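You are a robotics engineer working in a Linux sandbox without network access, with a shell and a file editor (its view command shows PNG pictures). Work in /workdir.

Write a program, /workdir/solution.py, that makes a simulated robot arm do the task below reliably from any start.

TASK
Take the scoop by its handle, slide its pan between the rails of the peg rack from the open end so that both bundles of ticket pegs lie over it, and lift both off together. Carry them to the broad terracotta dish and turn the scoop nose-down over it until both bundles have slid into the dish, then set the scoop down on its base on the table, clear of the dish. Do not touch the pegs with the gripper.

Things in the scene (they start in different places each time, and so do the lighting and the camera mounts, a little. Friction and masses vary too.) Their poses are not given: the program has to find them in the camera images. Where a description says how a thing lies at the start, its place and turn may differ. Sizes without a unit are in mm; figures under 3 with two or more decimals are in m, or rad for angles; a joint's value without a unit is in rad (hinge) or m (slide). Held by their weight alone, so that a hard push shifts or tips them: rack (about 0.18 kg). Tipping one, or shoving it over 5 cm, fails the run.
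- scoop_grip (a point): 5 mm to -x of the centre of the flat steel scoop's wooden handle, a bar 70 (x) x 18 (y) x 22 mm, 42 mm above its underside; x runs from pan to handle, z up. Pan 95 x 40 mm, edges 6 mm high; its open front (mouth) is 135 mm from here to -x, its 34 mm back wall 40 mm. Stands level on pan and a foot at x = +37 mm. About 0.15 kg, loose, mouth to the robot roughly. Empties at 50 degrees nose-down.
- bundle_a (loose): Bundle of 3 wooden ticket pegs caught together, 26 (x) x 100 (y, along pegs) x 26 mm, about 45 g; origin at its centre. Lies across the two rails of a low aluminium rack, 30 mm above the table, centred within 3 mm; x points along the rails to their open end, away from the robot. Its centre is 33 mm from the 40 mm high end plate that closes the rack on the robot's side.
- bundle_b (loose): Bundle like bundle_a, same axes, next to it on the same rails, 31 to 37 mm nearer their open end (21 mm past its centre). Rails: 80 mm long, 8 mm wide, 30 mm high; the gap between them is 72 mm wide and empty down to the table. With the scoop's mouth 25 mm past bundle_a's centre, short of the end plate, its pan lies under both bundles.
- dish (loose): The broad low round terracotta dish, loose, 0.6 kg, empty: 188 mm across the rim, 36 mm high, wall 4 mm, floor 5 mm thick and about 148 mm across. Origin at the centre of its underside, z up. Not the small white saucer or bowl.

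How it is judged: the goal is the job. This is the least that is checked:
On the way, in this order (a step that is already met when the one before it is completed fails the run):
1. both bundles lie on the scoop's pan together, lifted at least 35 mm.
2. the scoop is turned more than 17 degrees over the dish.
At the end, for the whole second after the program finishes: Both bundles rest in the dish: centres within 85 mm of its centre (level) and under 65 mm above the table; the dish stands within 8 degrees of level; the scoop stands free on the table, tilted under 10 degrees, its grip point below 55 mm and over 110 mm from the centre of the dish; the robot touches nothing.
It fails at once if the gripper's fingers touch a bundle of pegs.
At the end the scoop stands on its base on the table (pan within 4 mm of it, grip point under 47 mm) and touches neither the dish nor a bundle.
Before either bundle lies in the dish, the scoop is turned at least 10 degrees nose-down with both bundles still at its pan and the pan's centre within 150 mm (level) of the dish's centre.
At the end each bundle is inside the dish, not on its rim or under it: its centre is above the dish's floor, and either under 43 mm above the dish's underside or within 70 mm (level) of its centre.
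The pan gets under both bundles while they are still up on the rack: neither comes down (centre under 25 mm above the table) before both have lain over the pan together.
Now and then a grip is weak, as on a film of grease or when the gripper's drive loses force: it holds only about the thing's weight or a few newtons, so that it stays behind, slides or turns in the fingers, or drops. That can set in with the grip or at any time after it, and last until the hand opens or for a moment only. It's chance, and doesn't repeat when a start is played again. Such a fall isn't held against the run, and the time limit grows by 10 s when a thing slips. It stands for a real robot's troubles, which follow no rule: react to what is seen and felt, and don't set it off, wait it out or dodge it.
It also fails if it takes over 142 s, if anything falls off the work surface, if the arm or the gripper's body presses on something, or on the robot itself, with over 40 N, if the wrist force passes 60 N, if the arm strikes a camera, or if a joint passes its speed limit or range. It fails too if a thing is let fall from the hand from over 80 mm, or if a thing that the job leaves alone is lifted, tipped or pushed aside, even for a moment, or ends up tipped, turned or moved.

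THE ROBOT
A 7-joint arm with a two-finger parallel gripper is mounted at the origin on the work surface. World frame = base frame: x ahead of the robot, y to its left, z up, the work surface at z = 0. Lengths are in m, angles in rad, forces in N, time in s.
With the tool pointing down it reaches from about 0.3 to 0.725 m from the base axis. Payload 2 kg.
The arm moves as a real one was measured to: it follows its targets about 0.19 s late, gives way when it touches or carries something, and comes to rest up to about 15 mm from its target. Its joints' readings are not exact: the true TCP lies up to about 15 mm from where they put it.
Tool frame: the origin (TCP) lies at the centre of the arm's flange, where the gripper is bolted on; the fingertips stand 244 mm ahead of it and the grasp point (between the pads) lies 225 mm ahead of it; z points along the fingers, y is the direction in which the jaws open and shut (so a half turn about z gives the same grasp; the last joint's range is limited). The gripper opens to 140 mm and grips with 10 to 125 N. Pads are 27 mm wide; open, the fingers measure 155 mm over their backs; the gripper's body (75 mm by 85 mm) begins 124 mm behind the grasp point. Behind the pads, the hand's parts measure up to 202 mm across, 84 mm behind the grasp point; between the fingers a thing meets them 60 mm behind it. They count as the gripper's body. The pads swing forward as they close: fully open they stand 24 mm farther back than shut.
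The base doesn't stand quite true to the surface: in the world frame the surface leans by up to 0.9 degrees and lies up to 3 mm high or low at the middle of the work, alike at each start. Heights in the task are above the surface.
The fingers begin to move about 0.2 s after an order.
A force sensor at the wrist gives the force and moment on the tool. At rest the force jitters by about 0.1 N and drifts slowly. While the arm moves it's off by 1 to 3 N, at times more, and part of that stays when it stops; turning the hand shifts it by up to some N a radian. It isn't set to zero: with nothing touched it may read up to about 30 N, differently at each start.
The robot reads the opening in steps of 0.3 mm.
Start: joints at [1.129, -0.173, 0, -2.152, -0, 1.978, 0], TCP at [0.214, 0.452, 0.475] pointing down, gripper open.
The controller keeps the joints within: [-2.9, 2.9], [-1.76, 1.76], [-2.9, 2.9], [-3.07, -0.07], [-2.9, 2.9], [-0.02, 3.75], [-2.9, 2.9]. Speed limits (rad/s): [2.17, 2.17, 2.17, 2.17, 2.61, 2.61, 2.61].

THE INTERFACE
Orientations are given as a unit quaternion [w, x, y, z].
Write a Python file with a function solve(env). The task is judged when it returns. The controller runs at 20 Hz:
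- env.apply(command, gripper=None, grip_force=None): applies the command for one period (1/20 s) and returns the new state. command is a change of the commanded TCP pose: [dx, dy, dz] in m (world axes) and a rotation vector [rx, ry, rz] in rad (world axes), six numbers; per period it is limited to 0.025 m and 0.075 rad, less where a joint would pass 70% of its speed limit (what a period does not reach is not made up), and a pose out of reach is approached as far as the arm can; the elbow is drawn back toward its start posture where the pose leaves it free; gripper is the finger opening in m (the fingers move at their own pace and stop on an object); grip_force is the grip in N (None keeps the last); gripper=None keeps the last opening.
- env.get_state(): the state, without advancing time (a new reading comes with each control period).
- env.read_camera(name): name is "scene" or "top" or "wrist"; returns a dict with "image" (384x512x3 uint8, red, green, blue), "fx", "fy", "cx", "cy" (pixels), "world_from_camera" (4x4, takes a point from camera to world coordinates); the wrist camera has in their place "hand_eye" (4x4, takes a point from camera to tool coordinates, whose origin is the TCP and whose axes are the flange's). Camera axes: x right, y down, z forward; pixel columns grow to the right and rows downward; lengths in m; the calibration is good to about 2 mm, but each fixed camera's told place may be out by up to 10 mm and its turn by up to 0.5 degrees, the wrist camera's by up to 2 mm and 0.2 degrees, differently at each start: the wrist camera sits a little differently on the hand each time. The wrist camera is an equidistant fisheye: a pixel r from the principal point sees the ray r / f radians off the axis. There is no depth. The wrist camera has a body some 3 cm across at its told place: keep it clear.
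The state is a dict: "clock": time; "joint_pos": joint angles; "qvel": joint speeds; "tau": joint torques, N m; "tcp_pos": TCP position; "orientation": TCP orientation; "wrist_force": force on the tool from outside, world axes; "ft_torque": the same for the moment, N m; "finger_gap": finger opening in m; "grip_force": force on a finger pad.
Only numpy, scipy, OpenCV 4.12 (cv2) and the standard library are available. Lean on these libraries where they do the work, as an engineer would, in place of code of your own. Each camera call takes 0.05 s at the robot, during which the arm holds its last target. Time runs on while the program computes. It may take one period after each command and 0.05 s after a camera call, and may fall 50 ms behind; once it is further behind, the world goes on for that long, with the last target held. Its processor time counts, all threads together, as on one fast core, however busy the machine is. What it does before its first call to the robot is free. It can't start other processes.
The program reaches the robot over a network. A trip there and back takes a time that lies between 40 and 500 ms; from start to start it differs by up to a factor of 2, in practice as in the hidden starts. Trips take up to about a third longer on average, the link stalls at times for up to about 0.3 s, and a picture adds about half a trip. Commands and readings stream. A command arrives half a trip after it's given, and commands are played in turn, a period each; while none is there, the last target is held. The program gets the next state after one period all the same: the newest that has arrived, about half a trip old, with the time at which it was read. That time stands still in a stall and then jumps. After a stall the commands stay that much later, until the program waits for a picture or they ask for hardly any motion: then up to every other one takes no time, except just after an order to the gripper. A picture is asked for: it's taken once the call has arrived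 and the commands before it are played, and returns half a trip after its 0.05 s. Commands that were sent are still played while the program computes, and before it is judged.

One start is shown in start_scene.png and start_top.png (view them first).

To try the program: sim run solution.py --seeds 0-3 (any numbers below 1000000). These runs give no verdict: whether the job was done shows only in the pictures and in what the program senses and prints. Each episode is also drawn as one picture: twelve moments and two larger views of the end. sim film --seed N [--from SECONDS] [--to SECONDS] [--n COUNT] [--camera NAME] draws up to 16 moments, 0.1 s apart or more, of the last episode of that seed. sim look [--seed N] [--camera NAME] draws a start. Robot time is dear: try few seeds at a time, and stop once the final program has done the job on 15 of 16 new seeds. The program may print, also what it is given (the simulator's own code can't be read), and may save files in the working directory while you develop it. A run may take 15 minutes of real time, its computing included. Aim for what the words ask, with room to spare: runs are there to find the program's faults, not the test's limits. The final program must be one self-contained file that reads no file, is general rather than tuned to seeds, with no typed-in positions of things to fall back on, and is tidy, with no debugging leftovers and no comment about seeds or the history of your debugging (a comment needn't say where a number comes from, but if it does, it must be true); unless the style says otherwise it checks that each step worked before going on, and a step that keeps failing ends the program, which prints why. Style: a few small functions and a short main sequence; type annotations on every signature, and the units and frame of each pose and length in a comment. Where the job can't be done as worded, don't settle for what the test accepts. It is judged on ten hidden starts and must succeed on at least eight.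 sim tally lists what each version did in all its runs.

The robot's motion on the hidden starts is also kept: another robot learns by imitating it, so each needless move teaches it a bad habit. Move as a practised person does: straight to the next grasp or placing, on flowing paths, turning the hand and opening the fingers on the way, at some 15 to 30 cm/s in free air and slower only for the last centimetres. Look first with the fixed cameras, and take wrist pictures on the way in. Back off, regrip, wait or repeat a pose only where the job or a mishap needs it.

View /workdir/start_scene.png

View /workdir/start_top.png

```bash
cd /workdir; ls -la; sim --help; sim run --help; sim look --help; sim film --help; nproc; python3 -V; python3 -c "import numpy, scipy, cv2; print(numpy.__version__, scipy.__version__, cv2.__version__)"
```

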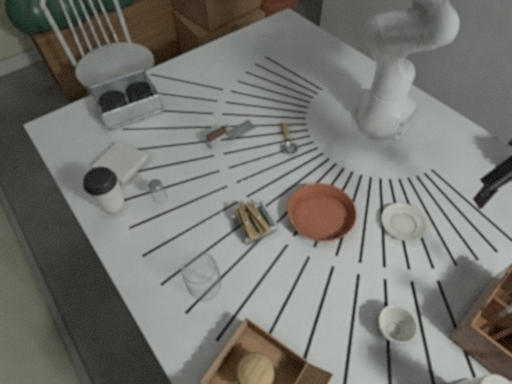

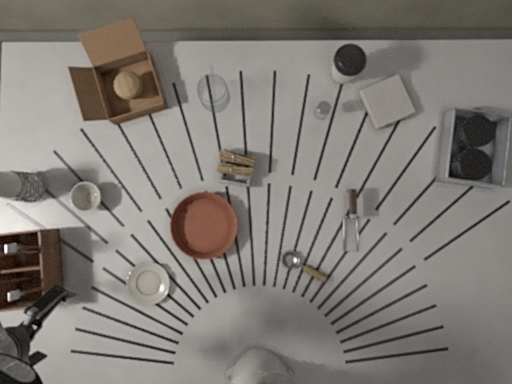

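```text
total 560
drwxr-xr-x  3 agent agent   4096 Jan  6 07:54 .
drwxr-xr-x 23 root  root    4096 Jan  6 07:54 ..
drwxr-xr-x  2 agent agent   4096 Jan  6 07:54 pics
-rw-r--r--  1 agent agent 280383 Jan  1  1970 start_scene.png
-rw-r--r--  1 agent agent 276105 Jan  1  1970 start_top.png
usage: sim [-h] {run,look,film,tally} ...

positional arguments:
  {run,look,film,tally}

options:
  -h, --help            show this help message and exit
usage: sim run [-h] [--seeds SEEDS] [--film] program

positional arguments:
  program

options:
  -h, --help     show this help message and exit
  --seeds SEEDS
  --film
usage: sim look [-h] [--seed SEED] [--camera CAMERA]

options:
  -h, --help       show this help message and exit
  --seed SEED
  --camera CAMERA
usage: sim film [-h] [--seed SEED] [--from START] [--to STOP] [--n N]
                [--camera CAMERA]

options:
  -h, --help       show this help message and exit
  --seed SEED
  --from START
  --to STOP
  --n N
  --camera CAMERA
4
Python 3.13.15
2.3.5 1.16.1 4.12.0
```

```bash
cd /workdir; for s in 0 1; do for c in top scene wrist; do sim look --seed $s --camera $c; done; done; ls pics; sim tally
```

```text
picture: /workdir/pics/look_1.png
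picture: /workdir/pics/look_2.png
picture: /workdir/pics/look_3.png
picture: /workdir/pics/look_4.png
picture: /workdir/pics/look_5.png
picture: /workdir/pics/look_6.png
look_1.png
look_2.png
look_3.png
look_4.png
look_5.png
look_6.png
no runs yet
```

```bash
cd /workdir; mkdir -p data; cat > cap.py <<'E'
import pickle, time, numpy as np, os
def solve(env):
    s=env.get_state()
    d={c:env.read_camera(c) for c in ("top","scene","wrist")}
    d['state']=s
    print(s, env.get_state()['clock'])
    for c in ("top","scene","wrist"): print(c,{k:v for k,v in d[c].items() if k!='image'})
    pickle.dump(d,open('/workdir/data/cap_%d.pkl'%time.time_ns(),'wb'))
E
time sim run cap.py --seeds 0-1; ls data pics
```

View /workdir/pics/look_1.png

View /workdir/pics/look_3.png

```text
seed 0: ran (3.2 s)
  peaks (forces smoothed over 0.04 s; joint_speed as a share of its limit): {'wrist_N': 0.06, 'joint_speed': 0.0}
  printed:
    {'clock': 0.0, 'joint_pos': array([ 1.12899656e+00, -1.74114752e-01, -1.39702864e-04, -2.15093612e+00,
           -2.89488651e-07,  1.97857919e+00,  6.11475210e-06]), 'qvel': array([-2.33001632e-03, -1.04911934e-03, -1.67739391e-03,  6.58561515e-05,
            1.07382515e-03,  4.18750896e-03,  3.83994626e-04]), 'tau': array([ -0.34550293, -25.06437962,  -0.56163088,  23.70249746,
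             0.64176322,   2.48909157,  -0.03597554]), 'tcp_pos': array([0.21387546, 0.45201706, 0.47583071]), 'orientation': array([-4.80272969e-04,  8.44895210e-01,  5.34931127e-01,  7.36182859e-04]), 'wrist_force': array([  7.28175408,  13.97139114, -23.40053946]), 'ft_torque': array([ 0.32966888, -0.43568153, -0.15931958]), 'grip_force': 0.0, 'finger_gap': 0.139988} 1.6667
    top {'fx': 424.48555595924535, 'fy': 424.48555595924535, 'cx': 256.79913099780043, 'cy': 185.74225558555074, 'world_from_camera': array([[-1.01718011e-02, -9.97261000e-01,  7.32600279e-02,
             4.35270156e-01],
           [-9.99947750e-01,  1.00700412e-02, -1.75826141e-03,
             8.66927462e-03],
           [ 1.01571403e-03, -7.32740848e-02, -9.97311324e-01,
             1.19413606e+00],
           [ 0.00000000e+00,  0.00000000e+00,  0.00000000e+00,
             1.00000000e+00]])}
    scene {'fx': 369.92760013091987, 'fy': 369.92760013091987, 'cx': 255.65968406407222, 'cy': 189.79632566905428, 'world_from_camera': array([[-0.77383468,  0.5172497 , -0.36555798,  0.88096691],
           [ 0.63301259,  0.65142836, -0.41825368,  0.45988251],
           [ 0.02179324, -0.55506201, -0.83152343,  0.91821219],
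           [ 0.        ,  0.        ,  0.        ,  1.        ]])}
    wrist {'fx': 297.3186396354542, 'fy': 297.3186396354542, 'cx': 254.80092492196135, 'cy': 184.0148818180251, 'hand_eye': array([[-4.94107119e-04,  9.72029792e-01,  2.34857060e-01,
            -7.92921919e-02],
           [-9.99999543e-01, -2.88036045e-04, -9.11734462e-04,
             2.33690650e-02],
           [-8.18585761e-04, -2.34857403e-01,  9.72029490e-01,
             2.06479250e-02],
           [ 0.00000000e+00,  0.00000000e+00,  0.00000000e+00,
             1.00000000e+00]])}
seed 1: ran (3.46 s)
  peaks (forces smoothed over 0.04 s; joint_speed as a share of its limit): {'wrist_N': 0.06, 'joint_speed': 0.0}
  printed:
    {'clock': 0.0, 'joint_pos': array([ 1.12900044e+00, -1.74111199e-01, -1.45109305e-04, -2.15093998e+00,
            8.05639253e-07,  1.97858945e+00, -1.54788311e-06]), 'qvel': array([-0.0019987 , -0.00020769,  0.00264528,  0.00202591,  0.00135823,
            0.00246771,  0.00103311]), 'tau': array([ -0.3422342 , -25.04005718,  -0.54993819,  23.7314506 ,
             0.66342934,   2.49843309,  -0.03635636]), 'tcp_pos': array([0.21387656, 0.45201753, 0.47582801]), 'orientation': array([-4.81850146e-04,  8.44893663e-01,  5.34933568e-01,  7.36866416e-04]), 'wrist_force': array([  2.07390215, -13.33654651,  -6.03460995]), 'ft_torque': array([-0.14401219,  0.04745835, -0.169844  ]), 'grip_force': 0.0, 'finger_gap': 0.139988} 1.8833
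    top {'fx': 424.48555595924535, 'fy': 424.48555595924535, 'cx': 256.79913099780043, 'cy': 185.74225558555074, 'world_from_camera': array([[-0.02004733, -0.99632685,  0.08325214,  0.41306931],
           [-0.99978151,  0.02047028,  0.00422988,  0.02073608],
           [-0.00591854, -0.08314915, -0.99651954,  1.21234213],
           [ 0.        ,  0.        ,  0.        ,  1.        ]])}
    scene {'fx': 369.92760013091987, 'fy': 369.92760013091987, 'cx': 255.65968406407222, 'cy': 189.79632566905428, 'world_from_camera': array([[-0.74962528,  0.54443236, -0.3763713 ,  0.88490018],
           [ 0.66165914,  0.63052932, -0.4057585 ,  0.43967385],
           [ 0.01640508, -0.55319634, -0.83288936,  0.87593007],
           [ 0.        ,  0.        ,  0.        ,  1.        ]])}
    wrist {'fx': 297.3186396354542, 'fy': 297.3186396354542, 'cx': 254.80092492196135, 'cy': 184.0148818180251, 'hand_eye': array([[-4.94107119e-04,  9.72029792e-01,  2.34857060e-01,
            -7.92923004e-02],
           [-9.99999543e-01, -2.88036045e-04, -9.11734462e-04,
             2.33703134e-02],
           [-8.18585761e-04, -2.34857403e-01,  9.72029490e-01,
             2.06464577e-02],
           [ 0.00000000e+00,  0.00000000e+00,  0.00000000e+00,
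             1.00000000e+00]])}
2 run
data:
cap_1799222179190271891.pkl
cap_1799222179481672459.pkl

pics:
look_1.png
look_2.png
look_3.png
look_4.png
look_5.png
look_6.png

real	0m3.846s
user	0m0.026s
sys	0m0.000s
```

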